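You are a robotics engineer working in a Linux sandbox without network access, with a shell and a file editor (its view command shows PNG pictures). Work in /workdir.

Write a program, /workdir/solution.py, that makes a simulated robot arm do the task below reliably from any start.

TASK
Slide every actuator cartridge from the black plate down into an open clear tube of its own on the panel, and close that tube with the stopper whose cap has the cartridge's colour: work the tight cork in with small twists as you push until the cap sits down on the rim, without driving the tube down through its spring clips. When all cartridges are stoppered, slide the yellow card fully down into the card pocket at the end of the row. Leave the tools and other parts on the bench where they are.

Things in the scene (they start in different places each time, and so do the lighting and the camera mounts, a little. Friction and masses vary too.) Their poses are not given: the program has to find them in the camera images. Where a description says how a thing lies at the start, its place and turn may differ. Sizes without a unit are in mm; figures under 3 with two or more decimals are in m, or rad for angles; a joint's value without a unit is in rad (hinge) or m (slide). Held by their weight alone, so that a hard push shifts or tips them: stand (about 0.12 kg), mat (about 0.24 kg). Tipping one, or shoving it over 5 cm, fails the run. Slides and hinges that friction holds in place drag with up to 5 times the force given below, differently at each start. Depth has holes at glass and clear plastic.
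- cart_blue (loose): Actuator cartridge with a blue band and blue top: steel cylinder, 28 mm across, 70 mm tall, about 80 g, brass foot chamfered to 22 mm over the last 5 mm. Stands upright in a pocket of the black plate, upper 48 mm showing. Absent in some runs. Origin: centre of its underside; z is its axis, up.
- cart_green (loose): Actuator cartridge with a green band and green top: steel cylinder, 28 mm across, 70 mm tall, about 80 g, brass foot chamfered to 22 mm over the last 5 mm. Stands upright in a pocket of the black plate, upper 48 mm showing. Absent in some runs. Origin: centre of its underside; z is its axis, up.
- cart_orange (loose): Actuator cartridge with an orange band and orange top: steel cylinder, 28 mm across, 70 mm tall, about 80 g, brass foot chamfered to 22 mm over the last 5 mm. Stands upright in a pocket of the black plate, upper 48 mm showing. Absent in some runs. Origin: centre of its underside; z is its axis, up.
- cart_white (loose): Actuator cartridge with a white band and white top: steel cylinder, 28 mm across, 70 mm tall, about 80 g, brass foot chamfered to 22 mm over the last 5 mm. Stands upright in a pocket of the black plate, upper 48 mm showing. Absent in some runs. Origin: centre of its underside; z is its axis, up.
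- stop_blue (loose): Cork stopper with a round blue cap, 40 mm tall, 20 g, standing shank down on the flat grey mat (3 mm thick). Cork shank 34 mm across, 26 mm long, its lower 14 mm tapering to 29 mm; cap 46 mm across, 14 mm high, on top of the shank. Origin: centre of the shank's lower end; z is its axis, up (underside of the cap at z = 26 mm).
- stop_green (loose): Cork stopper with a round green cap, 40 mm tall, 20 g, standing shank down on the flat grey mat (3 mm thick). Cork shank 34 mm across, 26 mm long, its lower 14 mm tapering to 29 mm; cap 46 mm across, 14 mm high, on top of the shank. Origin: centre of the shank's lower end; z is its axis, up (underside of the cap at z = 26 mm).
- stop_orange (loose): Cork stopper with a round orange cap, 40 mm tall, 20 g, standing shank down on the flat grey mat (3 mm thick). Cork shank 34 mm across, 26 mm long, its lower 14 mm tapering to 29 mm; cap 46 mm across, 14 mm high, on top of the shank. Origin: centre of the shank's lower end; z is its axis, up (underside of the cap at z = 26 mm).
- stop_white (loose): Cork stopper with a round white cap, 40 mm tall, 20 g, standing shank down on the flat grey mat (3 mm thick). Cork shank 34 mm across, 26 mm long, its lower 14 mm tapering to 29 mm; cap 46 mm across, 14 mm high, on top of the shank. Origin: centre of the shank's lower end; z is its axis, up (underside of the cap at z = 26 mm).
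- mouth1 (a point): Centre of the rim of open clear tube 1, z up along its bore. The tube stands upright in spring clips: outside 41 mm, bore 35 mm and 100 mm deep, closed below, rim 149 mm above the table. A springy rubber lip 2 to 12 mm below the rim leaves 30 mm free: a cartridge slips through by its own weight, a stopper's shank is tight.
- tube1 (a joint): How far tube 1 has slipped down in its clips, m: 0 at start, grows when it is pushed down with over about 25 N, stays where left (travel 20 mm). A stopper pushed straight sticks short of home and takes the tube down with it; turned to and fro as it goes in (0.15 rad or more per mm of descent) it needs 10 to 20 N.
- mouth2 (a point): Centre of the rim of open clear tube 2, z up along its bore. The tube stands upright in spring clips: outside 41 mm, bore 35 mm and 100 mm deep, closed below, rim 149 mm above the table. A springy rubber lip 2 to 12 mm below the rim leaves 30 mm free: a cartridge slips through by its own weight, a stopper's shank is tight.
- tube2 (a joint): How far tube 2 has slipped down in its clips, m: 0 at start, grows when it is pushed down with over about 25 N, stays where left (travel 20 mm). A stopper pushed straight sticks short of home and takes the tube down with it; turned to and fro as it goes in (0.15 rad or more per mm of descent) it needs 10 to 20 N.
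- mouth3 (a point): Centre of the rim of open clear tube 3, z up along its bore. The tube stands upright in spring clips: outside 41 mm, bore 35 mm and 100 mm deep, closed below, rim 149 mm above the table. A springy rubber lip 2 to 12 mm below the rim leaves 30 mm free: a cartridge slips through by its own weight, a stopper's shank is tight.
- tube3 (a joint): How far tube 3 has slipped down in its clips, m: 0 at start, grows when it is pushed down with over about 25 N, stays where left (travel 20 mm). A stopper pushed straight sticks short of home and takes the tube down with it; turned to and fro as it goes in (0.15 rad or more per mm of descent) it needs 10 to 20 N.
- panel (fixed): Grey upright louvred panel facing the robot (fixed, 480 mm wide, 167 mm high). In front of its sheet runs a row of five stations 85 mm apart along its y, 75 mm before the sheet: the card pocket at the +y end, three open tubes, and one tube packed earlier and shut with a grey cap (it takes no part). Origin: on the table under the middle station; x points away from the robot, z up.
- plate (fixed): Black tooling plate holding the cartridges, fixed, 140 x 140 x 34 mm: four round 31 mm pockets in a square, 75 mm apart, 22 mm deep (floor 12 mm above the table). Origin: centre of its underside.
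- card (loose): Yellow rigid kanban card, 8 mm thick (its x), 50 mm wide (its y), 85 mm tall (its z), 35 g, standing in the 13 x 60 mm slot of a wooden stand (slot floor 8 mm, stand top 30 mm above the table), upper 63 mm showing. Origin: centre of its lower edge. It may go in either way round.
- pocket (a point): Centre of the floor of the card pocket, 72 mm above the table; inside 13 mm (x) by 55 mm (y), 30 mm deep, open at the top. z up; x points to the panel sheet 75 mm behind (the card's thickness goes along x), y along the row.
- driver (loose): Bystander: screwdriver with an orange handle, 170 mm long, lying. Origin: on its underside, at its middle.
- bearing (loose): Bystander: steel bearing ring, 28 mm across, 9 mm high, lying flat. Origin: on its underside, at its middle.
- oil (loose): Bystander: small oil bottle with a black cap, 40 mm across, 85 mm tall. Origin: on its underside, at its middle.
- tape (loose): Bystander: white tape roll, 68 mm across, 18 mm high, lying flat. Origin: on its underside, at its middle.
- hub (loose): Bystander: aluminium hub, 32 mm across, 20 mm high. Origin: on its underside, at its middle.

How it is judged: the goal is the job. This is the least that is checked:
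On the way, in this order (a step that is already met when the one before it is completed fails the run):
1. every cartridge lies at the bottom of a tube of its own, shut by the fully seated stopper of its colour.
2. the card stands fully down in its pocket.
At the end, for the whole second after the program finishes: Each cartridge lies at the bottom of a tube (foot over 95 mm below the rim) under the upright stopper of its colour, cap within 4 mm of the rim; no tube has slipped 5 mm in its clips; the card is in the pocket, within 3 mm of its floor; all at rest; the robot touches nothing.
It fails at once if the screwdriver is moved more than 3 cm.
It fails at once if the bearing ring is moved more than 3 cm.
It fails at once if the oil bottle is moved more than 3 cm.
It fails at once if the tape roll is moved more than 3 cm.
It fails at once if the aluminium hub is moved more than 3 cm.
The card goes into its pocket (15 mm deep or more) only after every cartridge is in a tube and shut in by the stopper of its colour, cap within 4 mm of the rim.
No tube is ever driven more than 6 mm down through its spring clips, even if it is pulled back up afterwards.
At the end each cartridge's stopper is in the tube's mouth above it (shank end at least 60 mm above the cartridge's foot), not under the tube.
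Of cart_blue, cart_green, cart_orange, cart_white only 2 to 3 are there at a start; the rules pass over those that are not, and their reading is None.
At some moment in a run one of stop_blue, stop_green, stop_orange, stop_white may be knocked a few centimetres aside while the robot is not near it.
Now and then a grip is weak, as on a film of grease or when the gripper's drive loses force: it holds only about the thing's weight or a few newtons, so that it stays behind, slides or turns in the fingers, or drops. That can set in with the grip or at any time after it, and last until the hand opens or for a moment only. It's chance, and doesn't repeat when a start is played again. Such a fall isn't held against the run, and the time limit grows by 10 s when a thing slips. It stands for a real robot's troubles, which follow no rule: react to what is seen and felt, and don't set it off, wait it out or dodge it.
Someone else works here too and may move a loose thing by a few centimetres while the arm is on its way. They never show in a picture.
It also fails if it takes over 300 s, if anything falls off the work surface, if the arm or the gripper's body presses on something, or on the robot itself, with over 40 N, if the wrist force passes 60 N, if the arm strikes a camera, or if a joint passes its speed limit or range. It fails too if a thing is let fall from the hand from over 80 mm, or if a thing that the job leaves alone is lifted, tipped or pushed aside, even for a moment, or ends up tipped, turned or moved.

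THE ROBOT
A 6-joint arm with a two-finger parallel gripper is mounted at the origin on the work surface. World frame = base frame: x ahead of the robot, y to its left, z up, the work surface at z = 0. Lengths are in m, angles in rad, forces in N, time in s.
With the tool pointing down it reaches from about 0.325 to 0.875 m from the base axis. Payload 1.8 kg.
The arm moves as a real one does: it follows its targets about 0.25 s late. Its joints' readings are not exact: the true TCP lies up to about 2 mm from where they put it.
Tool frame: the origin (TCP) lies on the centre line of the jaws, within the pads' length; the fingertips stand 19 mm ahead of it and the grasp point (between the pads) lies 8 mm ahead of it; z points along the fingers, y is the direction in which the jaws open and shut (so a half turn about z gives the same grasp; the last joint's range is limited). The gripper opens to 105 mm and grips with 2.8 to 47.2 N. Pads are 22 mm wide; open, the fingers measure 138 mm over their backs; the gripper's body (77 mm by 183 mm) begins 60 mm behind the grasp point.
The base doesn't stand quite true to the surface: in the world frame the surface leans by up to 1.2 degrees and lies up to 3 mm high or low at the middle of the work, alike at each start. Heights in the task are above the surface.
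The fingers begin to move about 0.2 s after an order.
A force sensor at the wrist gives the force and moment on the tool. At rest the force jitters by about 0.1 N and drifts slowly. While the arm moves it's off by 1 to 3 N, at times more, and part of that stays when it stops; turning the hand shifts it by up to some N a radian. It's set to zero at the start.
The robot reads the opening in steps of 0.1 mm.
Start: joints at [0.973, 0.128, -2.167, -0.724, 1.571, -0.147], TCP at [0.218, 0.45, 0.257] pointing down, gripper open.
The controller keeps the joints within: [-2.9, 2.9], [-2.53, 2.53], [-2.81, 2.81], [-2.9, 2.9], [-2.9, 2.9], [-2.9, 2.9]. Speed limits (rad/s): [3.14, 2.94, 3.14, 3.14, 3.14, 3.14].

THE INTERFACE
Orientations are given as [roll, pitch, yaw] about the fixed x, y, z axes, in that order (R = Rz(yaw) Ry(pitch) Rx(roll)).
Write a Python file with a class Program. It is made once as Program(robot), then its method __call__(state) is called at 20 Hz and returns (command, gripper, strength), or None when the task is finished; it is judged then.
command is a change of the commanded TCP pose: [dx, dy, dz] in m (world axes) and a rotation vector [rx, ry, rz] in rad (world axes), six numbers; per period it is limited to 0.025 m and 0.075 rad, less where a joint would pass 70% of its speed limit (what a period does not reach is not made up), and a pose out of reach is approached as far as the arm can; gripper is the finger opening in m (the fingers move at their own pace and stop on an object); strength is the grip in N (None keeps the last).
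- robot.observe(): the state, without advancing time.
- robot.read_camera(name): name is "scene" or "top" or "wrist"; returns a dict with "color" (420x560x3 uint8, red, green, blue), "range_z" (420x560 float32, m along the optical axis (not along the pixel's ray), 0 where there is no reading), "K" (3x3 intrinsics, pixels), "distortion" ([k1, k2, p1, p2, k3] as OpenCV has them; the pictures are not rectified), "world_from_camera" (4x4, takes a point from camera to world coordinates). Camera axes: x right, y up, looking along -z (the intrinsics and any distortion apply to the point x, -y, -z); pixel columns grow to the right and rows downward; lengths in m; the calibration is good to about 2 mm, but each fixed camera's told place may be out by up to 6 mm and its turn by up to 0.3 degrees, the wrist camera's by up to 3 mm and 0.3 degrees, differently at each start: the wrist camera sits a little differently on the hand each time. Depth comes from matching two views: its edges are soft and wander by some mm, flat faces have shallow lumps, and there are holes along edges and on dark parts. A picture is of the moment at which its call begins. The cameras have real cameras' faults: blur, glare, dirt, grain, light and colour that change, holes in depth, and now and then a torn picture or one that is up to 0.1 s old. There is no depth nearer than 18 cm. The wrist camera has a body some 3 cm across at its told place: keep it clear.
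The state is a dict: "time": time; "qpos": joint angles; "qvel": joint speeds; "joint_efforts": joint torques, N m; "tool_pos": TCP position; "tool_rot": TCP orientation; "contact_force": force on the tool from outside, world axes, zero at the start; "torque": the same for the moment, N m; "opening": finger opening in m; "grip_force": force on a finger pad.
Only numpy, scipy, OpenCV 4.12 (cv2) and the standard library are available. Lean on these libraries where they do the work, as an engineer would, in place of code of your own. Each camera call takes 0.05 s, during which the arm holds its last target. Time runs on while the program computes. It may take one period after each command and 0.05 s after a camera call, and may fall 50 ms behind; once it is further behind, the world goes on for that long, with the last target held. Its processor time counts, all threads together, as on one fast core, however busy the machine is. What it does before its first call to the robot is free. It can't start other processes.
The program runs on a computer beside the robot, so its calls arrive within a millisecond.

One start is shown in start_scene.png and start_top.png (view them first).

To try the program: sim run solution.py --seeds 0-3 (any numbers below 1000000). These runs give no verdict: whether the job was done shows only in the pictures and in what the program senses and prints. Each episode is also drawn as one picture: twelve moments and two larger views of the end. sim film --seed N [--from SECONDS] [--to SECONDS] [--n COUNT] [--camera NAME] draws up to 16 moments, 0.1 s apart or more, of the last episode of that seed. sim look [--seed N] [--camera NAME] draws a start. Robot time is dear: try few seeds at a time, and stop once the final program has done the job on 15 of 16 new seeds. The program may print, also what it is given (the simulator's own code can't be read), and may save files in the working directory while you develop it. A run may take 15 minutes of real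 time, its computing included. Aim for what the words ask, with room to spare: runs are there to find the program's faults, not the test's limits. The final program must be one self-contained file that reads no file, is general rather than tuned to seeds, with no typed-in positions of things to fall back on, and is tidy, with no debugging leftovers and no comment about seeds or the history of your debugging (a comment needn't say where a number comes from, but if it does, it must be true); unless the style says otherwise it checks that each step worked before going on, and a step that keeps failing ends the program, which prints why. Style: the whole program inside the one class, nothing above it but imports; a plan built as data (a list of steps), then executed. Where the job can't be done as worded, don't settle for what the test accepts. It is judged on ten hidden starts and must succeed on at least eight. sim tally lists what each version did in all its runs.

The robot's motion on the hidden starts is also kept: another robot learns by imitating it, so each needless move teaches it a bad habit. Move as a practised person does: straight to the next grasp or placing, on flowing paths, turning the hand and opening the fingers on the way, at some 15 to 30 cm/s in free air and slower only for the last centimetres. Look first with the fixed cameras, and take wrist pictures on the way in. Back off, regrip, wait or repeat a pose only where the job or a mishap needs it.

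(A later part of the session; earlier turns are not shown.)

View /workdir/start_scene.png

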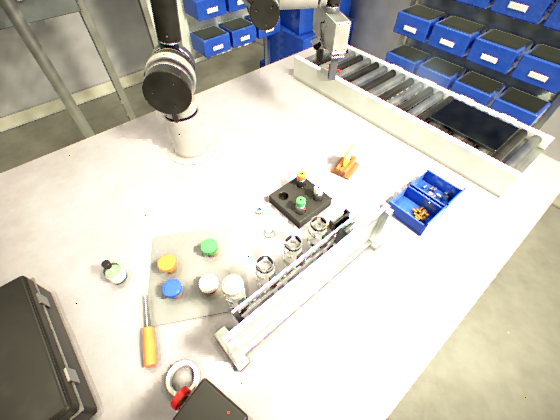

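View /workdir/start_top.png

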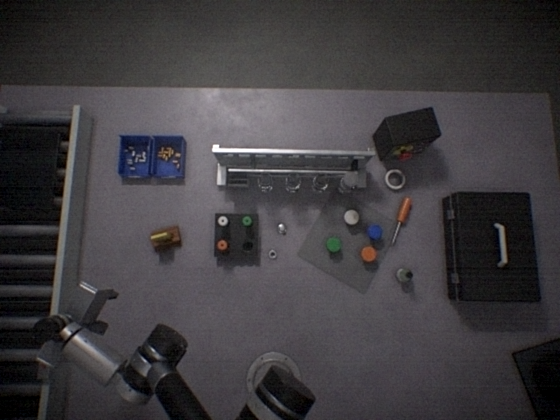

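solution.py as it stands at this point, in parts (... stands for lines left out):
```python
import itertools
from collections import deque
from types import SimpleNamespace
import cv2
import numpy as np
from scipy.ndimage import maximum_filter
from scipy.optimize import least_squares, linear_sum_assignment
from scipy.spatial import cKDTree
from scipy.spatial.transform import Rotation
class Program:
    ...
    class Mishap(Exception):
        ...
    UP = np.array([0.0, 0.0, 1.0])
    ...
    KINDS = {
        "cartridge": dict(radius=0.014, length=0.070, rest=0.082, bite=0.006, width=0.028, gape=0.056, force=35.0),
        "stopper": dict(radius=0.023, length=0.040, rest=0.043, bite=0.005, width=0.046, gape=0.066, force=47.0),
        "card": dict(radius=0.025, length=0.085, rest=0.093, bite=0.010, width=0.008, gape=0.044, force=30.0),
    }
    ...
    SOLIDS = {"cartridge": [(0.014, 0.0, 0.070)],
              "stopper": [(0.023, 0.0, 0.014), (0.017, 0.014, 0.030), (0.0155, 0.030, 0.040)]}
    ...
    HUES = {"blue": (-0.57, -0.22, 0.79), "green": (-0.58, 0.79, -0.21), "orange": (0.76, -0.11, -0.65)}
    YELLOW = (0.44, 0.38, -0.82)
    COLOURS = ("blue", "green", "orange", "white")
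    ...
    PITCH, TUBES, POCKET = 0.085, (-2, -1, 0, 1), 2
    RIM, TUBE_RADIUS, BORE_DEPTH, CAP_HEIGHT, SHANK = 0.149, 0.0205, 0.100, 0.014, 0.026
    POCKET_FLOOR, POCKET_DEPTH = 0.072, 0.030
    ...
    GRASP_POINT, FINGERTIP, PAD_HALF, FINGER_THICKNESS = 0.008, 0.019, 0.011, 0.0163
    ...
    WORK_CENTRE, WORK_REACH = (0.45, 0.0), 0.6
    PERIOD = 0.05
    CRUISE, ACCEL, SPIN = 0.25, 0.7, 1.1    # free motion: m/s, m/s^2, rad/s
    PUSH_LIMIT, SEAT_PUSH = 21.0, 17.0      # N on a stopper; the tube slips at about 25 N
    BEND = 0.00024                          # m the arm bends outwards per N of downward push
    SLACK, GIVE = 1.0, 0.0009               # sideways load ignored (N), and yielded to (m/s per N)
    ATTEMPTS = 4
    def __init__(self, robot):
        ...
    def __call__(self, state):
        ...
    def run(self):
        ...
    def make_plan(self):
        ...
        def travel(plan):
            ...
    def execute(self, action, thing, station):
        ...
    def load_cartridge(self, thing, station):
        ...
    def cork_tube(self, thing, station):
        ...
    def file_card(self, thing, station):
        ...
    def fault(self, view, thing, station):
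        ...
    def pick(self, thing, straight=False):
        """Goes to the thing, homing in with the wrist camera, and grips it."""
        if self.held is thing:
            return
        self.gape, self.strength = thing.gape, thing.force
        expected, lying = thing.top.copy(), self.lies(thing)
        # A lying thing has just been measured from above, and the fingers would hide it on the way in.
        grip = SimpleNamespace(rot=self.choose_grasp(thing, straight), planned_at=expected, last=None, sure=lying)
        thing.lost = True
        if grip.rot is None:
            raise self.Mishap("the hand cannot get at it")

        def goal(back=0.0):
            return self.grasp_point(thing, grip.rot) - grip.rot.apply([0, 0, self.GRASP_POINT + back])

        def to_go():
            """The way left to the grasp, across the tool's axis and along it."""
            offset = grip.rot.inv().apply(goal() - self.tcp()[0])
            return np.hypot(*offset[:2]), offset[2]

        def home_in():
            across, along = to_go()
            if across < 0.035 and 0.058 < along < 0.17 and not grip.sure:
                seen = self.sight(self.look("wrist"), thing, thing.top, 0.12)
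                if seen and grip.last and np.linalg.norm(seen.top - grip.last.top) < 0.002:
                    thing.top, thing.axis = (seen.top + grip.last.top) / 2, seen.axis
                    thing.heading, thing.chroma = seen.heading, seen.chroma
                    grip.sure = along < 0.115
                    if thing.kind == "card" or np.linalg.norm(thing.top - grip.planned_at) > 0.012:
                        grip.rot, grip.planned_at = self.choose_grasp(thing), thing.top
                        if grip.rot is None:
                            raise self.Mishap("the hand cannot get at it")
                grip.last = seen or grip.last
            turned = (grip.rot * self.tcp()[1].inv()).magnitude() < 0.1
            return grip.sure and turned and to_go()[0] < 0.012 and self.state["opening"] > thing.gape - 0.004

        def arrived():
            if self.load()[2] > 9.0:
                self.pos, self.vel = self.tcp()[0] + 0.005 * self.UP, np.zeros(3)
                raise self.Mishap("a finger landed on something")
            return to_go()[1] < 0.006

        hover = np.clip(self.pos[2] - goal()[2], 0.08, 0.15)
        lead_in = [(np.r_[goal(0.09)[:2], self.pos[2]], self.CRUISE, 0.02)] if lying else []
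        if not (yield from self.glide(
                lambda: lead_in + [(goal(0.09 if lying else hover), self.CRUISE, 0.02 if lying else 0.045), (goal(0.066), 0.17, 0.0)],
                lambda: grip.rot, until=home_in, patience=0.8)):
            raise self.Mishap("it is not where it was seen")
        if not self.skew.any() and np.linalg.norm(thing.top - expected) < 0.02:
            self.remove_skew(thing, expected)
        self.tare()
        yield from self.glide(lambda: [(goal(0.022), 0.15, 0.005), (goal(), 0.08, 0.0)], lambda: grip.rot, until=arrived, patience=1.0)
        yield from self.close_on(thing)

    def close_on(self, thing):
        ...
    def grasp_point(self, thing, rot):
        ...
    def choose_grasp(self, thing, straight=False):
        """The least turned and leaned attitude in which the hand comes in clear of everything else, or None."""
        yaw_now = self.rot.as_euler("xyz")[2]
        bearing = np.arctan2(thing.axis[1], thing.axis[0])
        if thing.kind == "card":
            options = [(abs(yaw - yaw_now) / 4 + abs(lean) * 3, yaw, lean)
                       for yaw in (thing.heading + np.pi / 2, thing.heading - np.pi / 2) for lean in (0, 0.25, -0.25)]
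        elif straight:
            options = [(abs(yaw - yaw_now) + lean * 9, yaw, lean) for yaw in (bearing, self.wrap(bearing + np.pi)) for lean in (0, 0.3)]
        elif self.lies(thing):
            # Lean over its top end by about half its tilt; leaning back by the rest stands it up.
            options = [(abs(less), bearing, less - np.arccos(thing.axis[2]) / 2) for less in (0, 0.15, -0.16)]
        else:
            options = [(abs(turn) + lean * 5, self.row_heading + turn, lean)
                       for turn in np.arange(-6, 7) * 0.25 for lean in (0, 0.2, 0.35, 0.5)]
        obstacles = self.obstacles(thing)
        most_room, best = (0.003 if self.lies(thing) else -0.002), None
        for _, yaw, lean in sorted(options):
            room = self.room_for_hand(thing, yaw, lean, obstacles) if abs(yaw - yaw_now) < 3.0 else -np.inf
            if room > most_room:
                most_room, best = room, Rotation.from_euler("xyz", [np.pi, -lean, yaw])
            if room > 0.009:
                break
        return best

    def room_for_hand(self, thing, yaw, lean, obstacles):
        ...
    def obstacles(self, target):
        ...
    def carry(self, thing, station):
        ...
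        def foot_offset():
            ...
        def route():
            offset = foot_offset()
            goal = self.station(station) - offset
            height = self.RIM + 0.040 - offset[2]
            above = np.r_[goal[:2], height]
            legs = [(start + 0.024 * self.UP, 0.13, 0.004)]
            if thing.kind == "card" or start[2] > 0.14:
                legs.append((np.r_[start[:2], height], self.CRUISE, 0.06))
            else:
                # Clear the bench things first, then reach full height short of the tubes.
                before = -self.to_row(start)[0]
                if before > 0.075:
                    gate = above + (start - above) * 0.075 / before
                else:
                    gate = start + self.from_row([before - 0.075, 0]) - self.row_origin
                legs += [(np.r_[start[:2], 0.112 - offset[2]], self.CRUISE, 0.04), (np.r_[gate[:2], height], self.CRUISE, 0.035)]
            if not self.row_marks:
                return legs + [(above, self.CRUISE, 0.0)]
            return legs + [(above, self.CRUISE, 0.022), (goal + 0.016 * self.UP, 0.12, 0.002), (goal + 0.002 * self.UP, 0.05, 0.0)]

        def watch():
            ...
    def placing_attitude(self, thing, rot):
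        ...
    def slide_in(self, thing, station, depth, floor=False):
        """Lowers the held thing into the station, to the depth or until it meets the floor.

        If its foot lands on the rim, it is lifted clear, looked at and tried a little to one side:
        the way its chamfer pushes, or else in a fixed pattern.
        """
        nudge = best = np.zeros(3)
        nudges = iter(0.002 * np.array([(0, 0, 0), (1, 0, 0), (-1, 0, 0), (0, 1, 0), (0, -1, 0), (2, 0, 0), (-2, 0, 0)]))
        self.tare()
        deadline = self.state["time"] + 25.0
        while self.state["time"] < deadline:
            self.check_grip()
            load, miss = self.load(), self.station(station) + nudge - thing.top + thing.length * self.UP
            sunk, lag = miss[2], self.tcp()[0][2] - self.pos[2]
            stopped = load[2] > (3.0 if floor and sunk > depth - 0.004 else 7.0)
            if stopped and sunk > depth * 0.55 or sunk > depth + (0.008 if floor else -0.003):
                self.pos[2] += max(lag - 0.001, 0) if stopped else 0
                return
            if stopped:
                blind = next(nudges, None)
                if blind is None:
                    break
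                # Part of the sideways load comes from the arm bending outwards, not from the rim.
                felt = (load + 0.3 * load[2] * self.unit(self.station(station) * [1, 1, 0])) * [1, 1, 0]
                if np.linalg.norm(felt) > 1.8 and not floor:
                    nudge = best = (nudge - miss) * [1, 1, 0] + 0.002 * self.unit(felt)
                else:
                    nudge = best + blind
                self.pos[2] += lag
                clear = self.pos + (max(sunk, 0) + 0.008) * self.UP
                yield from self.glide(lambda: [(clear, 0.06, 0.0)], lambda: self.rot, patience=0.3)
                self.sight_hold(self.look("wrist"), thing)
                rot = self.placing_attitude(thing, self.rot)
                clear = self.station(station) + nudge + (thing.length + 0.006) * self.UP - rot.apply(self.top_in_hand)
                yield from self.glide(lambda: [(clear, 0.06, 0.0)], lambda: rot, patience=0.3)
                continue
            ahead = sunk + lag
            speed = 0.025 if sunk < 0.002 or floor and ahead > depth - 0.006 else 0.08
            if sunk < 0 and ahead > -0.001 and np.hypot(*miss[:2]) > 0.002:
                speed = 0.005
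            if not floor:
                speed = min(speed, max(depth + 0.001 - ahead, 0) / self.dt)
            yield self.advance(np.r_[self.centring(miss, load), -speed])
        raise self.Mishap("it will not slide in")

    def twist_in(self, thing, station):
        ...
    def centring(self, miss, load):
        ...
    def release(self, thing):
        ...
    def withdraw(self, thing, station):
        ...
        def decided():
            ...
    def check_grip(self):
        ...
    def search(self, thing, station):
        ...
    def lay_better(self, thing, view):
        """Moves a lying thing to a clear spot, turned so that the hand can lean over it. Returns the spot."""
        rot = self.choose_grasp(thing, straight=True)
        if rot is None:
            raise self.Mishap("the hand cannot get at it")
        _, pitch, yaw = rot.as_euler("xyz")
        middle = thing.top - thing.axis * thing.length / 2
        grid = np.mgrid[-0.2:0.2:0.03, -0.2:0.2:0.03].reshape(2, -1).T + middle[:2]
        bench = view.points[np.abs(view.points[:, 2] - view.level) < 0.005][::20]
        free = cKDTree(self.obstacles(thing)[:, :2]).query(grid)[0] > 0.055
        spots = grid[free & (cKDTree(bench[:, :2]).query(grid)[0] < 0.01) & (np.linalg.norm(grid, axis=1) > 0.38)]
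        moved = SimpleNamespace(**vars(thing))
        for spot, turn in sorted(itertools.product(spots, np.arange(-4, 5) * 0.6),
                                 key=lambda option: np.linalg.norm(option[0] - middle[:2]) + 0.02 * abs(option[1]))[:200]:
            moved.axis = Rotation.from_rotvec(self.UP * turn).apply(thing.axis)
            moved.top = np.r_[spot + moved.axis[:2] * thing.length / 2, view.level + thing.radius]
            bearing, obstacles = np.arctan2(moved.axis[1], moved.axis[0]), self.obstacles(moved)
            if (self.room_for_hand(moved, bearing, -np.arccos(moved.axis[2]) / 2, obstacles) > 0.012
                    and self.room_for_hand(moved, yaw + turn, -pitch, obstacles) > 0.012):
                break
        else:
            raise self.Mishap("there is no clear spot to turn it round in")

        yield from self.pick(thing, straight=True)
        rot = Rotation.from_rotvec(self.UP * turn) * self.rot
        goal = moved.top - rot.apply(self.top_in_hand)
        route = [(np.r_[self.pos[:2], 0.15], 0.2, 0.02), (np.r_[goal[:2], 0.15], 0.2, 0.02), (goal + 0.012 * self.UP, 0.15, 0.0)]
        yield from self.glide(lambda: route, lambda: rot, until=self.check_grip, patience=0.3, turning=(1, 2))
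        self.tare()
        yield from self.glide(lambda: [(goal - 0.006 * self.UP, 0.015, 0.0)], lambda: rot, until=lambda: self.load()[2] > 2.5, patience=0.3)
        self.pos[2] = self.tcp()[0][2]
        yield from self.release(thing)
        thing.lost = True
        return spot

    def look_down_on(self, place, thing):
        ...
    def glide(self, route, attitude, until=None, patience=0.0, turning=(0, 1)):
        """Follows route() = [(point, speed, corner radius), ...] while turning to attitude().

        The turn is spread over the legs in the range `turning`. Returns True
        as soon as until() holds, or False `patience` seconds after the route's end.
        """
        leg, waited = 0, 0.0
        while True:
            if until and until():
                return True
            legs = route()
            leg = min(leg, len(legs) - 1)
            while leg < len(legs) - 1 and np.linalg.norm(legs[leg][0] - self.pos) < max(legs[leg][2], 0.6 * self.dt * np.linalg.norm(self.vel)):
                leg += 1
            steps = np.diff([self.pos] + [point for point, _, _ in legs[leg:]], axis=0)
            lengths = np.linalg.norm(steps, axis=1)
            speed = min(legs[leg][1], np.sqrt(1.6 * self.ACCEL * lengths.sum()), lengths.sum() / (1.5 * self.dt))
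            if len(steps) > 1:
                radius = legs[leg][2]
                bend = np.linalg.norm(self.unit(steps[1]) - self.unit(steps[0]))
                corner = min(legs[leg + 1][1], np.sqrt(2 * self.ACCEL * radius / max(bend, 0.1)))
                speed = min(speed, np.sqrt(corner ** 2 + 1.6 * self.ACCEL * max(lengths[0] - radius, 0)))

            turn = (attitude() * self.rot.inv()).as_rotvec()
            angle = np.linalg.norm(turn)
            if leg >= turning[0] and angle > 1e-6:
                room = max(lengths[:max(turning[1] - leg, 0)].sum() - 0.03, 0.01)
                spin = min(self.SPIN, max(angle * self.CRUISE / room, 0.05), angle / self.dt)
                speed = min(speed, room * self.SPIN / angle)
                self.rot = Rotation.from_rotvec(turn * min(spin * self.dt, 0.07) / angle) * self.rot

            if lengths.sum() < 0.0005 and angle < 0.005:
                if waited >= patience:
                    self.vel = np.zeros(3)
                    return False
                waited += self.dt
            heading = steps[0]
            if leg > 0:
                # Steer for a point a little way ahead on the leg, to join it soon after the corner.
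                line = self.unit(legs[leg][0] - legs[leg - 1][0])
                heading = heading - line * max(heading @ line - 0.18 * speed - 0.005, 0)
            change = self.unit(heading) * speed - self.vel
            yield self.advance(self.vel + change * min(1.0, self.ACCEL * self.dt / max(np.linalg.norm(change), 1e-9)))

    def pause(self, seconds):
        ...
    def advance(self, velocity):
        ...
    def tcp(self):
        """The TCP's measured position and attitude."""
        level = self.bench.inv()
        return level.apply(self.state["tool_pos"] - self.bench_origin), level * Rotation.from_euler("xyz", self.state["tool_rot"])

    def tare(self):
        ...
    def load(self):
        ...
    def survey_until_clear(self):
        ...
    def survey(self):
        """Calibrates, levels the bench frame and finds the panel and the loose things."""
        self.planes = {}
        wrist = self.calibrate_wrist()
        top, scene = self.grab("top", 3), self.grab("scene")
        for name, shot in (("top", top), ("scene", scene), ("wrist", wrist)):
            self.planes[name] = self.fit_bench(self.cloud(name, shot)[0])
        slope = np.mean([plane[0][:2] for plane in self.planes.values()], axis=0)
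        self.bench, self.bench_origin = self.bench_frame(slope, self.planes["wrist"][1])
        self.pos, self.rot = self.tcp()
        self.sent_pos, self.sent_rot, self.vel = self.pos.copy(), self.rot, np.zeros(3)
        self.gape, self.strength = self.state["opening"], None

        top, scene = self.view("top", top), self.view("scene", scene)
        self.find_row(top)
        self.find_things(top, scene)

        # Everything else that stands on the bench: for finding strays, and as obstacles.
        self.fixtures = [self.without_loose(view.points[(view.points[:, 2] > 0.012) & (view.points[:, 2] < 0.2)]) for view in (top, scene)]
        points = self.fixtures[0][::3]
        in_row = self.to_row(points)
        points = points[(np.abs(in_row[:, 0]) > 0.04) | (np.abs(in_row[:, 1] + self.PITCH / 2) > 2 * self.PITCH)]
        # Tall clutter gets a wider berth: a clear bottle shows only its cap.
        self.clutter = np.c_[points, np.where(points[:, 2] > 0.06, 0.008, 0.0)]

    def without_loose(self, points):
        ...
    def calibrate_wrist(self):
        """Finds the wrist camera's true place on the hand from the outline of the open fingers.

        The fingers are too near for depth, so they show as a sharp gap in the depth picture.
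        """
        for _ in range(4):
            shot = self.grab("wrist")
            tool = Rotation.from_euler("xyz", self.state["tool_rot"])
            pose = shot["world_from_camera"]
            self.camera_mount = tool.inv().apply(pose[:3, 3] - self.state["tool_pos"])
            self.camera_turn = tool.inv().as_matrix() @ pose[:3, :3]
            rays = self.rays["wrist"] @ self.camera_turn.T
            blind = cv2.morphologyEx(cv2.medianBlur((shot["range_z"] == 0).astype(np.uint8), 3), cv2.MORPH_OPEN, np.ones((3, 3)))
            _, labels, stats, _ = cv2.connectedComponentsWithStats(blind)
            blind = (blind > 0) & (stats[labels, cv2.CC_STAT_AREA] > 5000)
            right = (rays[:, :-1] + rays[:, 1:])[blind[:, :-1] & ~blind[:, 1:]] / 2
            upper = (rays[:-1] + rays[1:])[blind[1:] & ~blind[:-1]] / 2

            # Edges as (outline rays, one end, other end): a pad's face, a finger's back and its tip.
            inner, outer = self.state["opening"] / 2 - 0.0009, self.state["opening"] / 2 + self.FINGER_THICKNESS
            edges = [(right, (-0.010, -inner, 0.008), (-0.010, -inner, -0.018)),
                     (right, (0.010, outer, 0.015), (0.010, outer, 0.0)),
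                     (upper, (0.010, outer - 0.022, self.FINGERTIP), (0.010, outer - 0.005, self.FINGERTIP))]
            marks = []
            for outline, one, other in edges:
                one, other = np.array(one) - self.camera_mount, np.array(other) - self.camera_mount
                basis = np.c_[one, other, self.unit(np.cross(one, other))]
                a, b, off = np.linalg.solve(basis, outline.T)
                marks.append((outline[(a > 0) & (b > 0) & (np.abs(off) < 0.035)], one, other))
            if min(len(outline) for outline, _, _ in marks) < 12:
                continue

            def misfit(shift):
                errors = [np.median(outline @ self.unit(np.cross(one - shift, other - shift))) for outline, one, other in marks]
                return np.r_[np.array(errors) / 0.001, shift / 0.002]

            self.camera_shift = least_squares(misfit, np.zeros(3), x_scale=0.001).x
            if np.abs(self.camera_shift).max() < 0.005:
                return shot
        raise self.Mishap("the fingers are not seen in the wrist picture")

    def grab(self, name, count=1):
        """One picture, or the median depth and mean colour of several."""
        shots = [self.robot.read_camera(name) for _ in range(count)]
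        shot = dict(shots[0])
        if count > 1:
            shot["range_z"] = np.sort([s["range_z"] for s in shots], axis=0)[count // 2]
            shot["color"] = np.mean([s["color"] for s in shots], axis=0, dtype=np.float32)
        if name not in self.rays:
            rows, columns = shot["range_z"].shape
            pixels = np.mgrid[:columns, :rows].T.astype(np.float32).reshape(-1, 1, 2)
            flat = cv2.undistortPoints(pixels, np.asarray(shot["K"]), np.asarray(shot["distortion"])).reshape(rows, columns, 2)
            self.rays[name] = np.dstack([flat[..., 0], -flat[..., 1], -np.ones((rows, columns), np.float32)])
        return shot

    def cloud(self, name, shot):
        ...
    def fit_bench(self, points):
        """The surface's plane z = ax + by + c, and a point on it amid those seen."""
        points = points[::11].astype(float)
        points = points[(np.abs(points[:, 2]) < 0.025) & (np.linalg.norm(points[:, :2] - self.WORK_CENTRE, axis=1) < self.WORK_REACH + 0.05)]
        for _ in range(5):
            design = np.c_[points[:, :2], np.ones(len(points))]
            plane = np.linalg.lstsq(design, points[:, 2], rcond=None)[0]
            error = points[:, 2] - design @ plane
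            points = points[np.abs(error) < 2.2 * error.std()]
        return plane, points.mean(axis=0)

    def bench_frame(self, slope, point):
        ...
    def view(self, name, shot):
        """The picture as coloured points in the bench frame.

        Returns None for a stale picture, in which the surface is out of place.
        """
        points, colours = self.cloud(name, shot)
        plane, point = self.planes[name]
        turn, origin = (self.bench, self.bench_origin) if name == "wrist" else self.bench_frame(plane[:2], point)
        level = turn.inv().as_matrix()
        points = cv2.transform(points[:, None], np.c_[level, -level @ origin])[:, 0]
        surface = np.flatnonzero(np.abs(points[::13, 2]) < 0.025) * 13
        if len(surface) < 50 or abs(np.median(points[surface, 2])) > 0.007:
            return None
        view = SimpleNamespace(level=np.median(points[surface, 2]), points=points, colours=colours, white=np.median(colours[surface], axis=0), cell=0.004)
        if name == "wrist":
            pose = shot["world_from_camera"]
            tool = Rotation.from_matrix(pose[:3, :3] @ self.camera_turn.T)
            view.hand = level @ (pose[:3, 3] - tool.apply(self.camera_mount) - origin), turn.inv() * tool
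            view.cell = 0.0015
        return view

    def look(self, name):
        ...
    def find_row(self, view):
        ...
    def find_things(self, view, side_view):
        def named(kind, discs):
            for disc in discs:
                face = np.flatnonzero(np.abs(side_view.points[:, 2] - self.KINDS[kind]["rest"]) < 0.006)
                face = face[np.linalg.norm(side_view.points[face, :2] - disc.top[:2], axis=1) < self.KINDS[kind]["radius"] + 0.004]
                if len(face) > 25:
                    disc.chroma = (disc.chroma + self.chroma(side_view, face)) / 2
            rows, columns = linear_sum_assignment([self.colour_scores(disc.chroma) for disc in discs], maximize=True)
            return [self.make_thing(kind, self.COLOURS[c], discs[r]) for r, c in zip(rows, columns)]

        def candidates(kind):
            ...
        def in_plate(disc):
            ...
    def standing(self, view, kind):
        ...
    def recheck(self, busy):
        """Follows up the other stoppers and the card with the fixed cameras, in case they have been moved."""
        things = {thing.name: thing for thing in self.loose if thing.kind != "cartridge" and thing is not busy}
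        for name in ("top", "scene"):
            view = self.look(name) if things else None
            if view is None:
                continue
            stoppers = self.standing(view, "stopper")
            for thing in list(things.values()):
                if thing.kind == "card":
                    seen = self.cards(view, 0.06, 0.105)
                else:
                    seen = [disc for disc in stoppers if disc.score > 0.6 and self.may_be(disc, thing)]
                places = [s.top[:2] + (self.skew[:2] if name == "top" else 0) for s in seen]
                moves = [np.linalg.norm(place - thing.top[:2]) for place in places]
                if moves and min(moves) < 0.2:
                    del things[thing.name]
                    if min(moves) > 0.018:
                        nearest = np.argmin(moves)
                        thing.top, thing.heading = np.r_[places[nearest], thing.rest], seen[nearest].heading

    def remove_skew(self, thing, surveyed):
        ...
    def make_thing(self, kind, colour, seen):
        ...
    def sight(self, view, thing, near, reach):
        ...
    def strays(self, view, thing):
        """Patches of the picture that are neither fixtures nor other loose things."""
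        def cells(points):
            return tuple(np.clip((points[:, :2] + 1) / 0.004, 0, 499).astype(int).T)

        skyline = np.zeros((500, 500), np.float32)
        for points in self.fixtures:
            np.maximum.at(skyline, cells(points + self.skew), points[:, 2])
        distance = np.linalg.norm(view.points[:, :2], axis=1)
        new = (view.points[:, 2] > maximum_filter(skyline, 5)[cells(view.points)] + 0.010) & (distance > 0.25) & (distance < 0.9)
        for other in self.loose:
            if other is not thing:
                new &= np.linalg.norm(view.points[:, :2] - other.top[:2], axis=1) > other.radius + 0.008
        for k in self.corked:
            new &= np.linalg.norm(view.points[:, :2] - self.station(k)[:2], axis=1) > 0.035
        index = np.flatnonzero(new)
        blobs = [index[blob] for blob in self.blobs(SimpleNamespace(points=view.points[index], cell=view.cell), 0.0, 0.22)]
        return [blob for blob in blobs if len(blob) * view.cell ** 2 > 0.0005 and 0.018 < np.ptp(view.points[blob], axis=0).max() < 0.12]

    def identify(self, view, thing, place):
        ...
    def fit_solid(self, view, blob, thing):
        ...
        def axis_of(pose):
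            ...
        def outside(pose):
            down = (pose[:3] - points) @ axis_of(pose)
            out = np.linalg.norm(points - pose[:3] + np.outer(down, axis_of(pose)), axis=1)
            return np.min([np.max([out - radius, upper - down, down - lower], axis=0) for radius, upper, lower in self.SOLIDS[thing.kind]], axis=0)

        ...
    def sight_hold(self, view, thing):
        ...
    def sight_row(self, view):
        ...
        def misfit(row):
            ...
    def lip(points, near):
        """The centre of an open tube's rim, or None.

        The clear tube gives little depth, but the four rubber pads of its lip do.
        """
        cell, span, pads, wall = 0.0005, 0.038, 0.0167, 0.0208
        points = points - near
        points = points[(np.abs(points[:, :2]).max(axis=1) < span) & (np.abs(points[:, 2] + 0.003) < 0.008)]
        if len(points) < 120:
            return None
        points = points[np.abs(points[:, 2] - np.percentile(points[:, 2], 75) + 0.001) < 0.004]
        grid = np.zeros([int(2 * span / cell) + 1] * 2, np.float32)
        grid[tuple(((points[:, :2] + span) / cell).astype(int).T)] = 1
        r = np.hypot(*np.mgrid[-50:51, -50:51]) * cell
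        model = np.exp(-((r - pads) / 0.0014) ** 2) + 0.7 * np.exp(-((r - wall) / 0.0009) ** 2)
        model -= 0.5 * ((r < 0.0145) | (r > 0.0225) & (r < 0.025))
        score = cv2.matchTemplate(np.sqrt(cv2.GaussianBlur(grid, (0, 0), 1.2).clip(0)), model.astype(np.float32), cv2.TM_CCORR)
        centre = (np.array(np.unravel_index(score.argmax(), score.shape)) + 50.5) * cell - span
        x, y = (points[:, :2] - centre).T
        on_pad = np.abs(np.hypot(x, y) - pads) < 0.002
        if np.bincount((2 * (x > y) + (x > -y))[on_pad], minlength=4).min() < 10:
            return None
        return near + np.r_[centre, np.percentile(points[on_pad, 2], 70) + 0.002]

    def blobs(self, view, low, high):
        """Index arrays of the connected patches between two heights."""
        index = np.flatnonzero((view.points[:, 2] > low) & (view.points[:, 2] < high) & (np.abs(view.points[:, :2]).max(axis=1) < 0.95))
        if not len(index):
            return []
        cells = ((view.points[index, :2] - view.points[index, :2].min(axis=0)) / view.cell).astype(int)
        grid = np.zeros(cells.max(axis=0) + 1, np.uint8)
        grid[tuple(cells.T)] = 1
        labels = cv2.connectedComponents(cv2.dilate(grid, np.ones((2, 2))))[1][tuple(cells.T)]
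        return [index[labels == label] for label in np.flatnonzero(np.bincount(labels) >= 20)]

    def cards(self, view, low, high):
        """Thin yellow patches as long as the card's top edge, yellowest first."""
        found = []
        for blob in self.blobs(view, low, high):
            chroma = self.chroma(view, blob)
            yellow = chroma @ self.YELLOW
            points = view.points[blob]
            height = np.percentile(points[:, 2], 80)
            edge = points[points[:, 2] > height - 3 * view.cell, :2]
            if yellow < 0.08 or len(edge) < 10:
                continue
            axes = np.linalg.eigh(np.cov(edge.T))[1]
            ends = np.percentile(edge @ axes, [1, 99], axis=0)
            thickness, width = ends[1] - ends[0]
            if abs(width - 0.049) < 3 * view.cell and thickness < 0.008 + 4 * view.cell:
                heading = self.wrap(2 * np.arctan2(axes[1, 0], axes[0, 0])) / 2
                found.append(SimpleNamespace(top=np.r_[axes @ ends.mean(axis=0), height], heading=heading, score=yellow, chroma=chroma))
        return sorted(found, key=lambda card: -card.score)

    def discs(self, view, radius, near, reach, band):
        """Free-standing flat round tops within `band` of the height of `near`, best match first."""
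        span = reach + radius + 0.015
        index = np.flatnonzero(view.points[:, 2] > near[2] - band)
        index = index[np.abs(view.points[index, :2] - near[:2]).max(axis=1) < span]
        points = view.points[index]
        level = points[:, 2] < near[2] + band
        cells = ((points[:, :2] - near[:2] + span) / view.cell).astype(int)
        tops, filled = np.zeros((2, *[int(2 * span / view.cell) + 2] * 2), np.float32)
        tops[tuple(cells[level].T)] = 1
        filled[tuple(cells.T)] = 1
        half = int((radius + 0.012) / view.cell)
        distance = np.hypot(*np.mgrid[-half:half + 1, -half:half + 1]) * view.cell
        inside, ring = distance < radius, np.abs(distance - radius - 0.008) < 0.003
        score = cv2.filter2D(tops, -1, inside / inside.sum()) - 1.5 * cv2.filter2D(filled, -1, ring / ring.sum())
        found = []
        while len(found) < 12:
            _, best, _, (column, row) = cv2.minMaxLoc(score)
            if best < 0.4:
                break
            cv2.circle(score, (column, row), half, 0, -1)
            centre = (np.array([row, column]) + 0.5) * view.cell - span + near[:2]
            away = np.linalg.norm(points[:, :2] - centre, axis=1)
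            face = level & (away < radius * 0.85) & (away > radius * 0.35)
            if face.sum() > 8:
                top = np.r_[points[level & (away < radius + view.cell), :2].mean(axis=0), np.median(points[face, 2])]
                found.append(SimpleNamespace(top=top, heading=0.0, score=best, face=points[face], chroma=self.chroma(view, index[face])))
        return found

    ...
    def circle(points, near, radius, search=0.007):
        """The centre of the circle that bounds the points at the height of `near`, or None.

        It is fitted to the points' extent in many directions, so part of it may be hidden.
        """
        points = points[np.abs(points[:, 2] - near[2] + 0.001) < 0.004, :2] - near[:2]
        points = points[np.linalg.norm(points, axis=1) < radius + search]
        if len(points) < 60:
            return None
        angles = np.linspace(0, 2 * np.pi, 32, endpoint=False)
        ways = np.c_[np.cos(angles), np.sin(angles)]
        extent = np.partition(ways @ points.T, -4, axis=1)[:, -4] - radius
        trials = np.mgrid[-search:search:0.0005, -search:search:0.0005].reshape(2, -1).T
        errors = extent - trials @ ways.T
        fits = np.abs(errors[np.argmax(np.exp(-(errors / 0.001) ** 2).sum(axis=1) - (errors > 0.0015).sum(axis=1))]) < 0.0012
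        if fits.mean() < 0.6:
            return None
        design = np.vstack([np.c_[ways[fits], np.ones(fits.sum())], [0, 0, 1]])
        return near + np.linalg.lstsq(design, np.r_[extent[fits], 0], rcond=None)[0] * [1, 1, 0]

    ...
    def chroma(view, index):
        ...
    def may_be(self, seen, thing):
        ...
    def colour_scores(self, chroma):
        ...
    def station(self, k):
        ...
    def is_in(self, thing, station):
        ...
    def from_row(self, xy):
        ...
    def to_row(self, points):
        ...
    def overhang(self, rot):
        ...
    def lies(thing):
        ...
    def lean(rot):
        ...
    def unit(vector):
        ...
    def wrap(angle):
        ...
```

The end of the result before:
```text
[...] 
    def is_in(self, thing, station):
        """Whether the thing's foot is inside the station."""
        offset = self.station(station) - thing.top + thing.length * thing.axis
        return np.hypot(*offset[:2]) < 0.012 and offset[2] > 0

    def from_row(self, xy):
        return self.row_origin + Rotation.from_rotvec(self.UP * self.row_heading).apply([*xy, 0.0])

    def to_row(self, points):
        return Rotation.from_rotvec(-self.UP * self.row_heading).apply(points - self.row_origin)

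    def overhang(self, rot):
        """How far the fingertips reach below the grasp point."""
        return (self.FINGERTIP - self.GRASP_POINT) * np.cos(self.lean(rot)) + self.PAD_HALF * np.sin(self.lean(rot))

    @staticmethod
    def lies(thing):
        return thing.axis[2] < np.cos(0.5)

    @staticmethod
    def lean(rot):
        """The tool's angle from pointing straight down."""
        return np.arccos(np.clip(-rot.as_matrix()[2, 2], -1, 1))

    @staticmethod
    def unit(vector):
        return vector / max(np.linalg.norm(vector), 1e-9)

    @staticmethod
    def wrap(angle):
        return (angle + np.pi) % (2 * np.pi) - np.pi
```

```bash
cd /workdir; python3 - <<'E'
exec(open('/workdir/ed.py').read())
rep('''                    seen = [disc for disc in stoppers if disc.score > 0.6 and self.may_be(disc, thing)]
''','''                    others = [other.top for other in self.loose if other is not thing]
                    seen = [disc for disc in stoppers if disc.score > 0.6 and self.may_be(disc, thing)
                            and all(np.linalg.norm(disc.top - top) > 0.02 for top in others)]
''')
rep('''        lead_in = [(np.r_[goal(0.09)[:2], self.pos[2]], self.CRUISE, 0.02)] if lying else []
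        if not (yield from self.glide(
                lambda: lead_in + [(goal(0.09 if lying else hover), self.CRUISE, 0.02 if lying else 0.045), (goal(0.066), 0.17, 0.0)],
                lambda: grip.rot, until=home_in, patience=0.8)):
''','''        lead_in = [(np.r_[goal(0.09)[:2], self.pos[2]], self.CRUISE, 0.02), (goal(0.09), self.CRUISE, 0.02)]

        def approach():
            return (lead_in if lying else [(goal(hover), self.CRUISE, 0.045)]) + [(goal(0.066), 0.17, 0.0)]

        if not (yield from self.glide(approach, lambda: grip.rot, until=home_in, patience=0.8)):
''')
rep('''lambda: grip.rot, until=arrived, patience=1.0)''','''lambda: grip.rot,
                              until=arrived, patience=1.0)''')
rep('''options = [(abs(yaw - yaw_now) + lean * 9, yaw, lean) for yaw''','''options = [(abs(yaw - yaw_now) + lean * 9, yaw, lean)
                       for yaw''')
rep('''self.CRUISE, 0.04), (np.r_[gate[:2]''','''self.CRUISE, 0.04),
                         (np.r_[gate[:2]''')
rep('''0.12, 0.002), (goal + 0.002''','''0.12, 0.002),
                           (goal + 0.002''')
rep('''(np.r_[goal[:2], 0.15], 0.2, 0.02), (goal''','''(np.r_[goal[:2], 0.15], 0.2, 0.02),
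                 (goal''')
rep('''lambda: rot, until=lambda: self.load()''','''lambda: rot,
                              until=lambda: self.load()''')
rep('''            while leg < len(legs) - 1 and np.linalg.norm(legs[leg][0] - self.pos) < max(legs[leg][2], 0.6 * self.dt * np.linalg.norm(self.vel)):
''','''            stride = 0.6 * self.dt * np.linalg.norm(self.vel)
            while leg < len(legs) - 1 and np.linalg.norm(legs[leg][0] - self.pos) < max(legs[leg][2], stride):
''')
rep('''        return level.apply(self.state["tool_pos"] - self.bench_origin), level * Rotation.from_euler("xyz", self.state["tool_rot"])''','''        return (level.apply(self.state["tool_pos"] - self.bench_origin),
                level * Rotation.from_euler("xyz", self.state["tool_rot"]))''')
rep('''(view.points[:, 2] < 0.2)]) for view in (top, scene)]''','''(view.points[:, 2] < 0.2)])
                         for view in (top, scene)]''')
rep('''            blind = cv2.morphologyEx(cv2.medianBlur((shot["range_z"] == 0).astype(np.uint8), 3), cv2.MORPH_OPEN, np.ones((3, 3)))
''','''            blind = cv2.medianBlur((shot["range_z"] == 0).astype(np.uint8), 3)
            blind = cv2.morphologyEx(blind, cv2.MORPH_OPEN, np.ones((3, 3)))
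''')
rep('''self.unit(np.cross(one - shift, other - shift))) for''','''self.unit(np.cross(one - shift, other - shift)))
                          for''')
rep('''np.asarray(shot["distortion"])).reshape(rows, columns, 2)''','''np.asarray(shot["distortion"]))
            flat = flat.reshape(rows, columns, 2)''')
rep('''        points = points[(np.abs(points[:, 2]) < 0.025) & (np.linalg.norm(points[:, :2] - self.WORK_CENTRE, axis=1) < self.WORK_REACH + 0.05)]
''','''        nearby = np.linalg.norm(points[:, :2] - self.WORK_CENTRE, axis=1) < self.WORK_REACH + 0.05
        points = points[nearby & (np.abs(points[:, 2]) < 0.025)]
''')
rep('''colours=colours, white=''','''colours=colours,
                               white=''')
rep('''                face = face[np.linalg.norm(side_view.points[face, :2] - disc.top[:2], axis=1) < self.KINDS[kind]["radius"] + 0.004]
''','''                away = np.linalg.norm(side_view.points[face, :2] - disc.top[:2], axis=1)
                face = face[away < self.KINDS[kind]["radius"] + 0.004]
''')
rep('''len(blob) * view.cell ** 2 > 0.0005 and''','''len(blob) * view.cell ** 2 > 0.0005
                and''')
rep('''down - lower], axis=0) for radius''','''down - lower], axis=0)
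                           for radius''')
rep('''heading=heading, score=yellow''','''heading=heading,
                                             score=yellow''')
rep('''face=points[face], chroma''','''face=points[face],
                                             chroma''')
rep('''        fits = np.abs(errors[np.argmax(np.exp(-(errors / 0.001) ** 2).sum(axis=1) - (errors > 0.0015).sum(axis=1))]) < 0.0012
''','''        votes = np.exp(-(errors / 0.001) ** 2).sum(axis=1) - (errors > 0.0015).sum(axis=1)
        fits = np.abs(errors[np.argmax(votes)]) < 0.0012
''')
rep('''        score = cv2.matchTemplate(np.sqrt(cv2.GaussianBlur(grid, (0, 0), 1.2).clip(0)), model.astype(np.float32), cv2.TM_CCORR)
''','''        grid = np.sqrt(cv2.GaussianBlur(grid, (0, 0), 1.2).clip(0))
        score = cv2.matchTemplate(grid, model.astype(np.float32), cv2.TM_CCORR)
''')
rep('''        index = np.flatnonzero((view.points[:, 2] > low) & (view.points[:, 2] < high) & (np.abs(view.points[:, :2]).max(axis=1) < 0.95))
''','''        index = np.flatnonzero((view.points[:, 2] > low) & (view.points[:, 2] < high))
        index = index[np.abs(view.points[index, :2]).max(axis=1) < 0.95]
''')
save()
E
grep -n "note\|seed" solution.py; sim run solution.py --seeds 100-107 | sed 's/peaks (.*): //' | grep -v printed
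cat > ends.py <<'E'
import glob,cv2,numpy as np,sys,os
a,b=int(sys.argv[1]),int(sys.argv[2]); ims=[]
for s in range(a,b+1):
    im=cv2.imread(max(glob.glob(f'/workdir/pics/film_*_{s}.png'),key=os.path.getmtime))[675:]
    im=np.hstack([cv2.resize(im[:,:600],(480,360)),cv2.resize(im[90:330,720:1120],(600,360),interpolation=cv2.INTER_CUBIC)]); cv2.putText(im,str(s),(490,40),0,1,(0,0,255),2); ims.append(im)
cv2.imwrite('/workdir/v.png',np.vstack([np.hstack(ims[i:i+2]) for i in range(0,len(ims),2)]))
E
python3 ends.py 100 107
```

View /workdir/v.png

```text
seed 100: ran (79.86 s, 0.16 s of it while the program computed)
  {'wrist_N': 23.52, 'joint_speed': 0.46}; upsets: ['stop_white knocked at 8.7 s']
    Done.
seed 101: ran (57.89 s, 0.14 s of it while the program computed)
  {'wrist_N': 22.39, 'joint_speed': 0.45}; upsets: ['stop_blue knocked at 34.8 s']
    Done.
seed 102: ran (55.88 s, 0.13 s of it while the program computed)
  {'wrist_N': 23.02, 'joint_speed': 0.45}; upsets: ['stop_orange knocked at 13.2 s']
    Done.
seed 103: ran (77.36 s, 0.16 s of it while the program computed)
  {'wrist_N': 23.0, 'joint_speed': 0.47}; upsets: ['stop_orange knocked at 25.0 s']
    Done.
seed 104: ran (75.83 s, 0.13 s of it while the program computed)
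  {'wrist_N': 22.72, 'joint_speed': 0.46}; upsets: ['stop_blue knocked at 31.0 s']
    Done.
seed 105: ran (54.84 s, 0.14 s of it while the program computed)
  {'wrist_N': 22.58, 'joint_speed': 0.47}; upsets: ['stop_green knocked at 31.1 s']
    Done.
seed 106: ran (54.48 s, 0.13 s of it while the program computed)
  {'wrist_N': 22.49, 'joint_speed': 0.45}; upsets: ['stop_green knocked at 48.1 s']
    Done.
seed 107: ran (77.37 s, 0.17 s of it while the program computed)
  {'wrist_N': 23.93, 'joint_speed': 0.47}; upsets: ['stop_green knocked at 54.8 s']
    Done.
seed 100 drawn, picture: /workdir/pics/film_84_100.png
seed 101 drawn, picture: /workdir/pics/film_84_101.png
seed 102 drawn, picture: /workdir/pics/film_84_102.png
seed 103 drawn, picture: /workdir/pics/film_84_103.png
seed 104 drawn, picture: /workdir/pics/film_84_104.png
seed 105 drawn, picture: /workdir/pics/film_84_105.png
seed 106 drawn, picture: /workdir/pics/film_84_106.png
seed 107 drawn, picture: /workdir/pics/film_84_107.png
8 run
```

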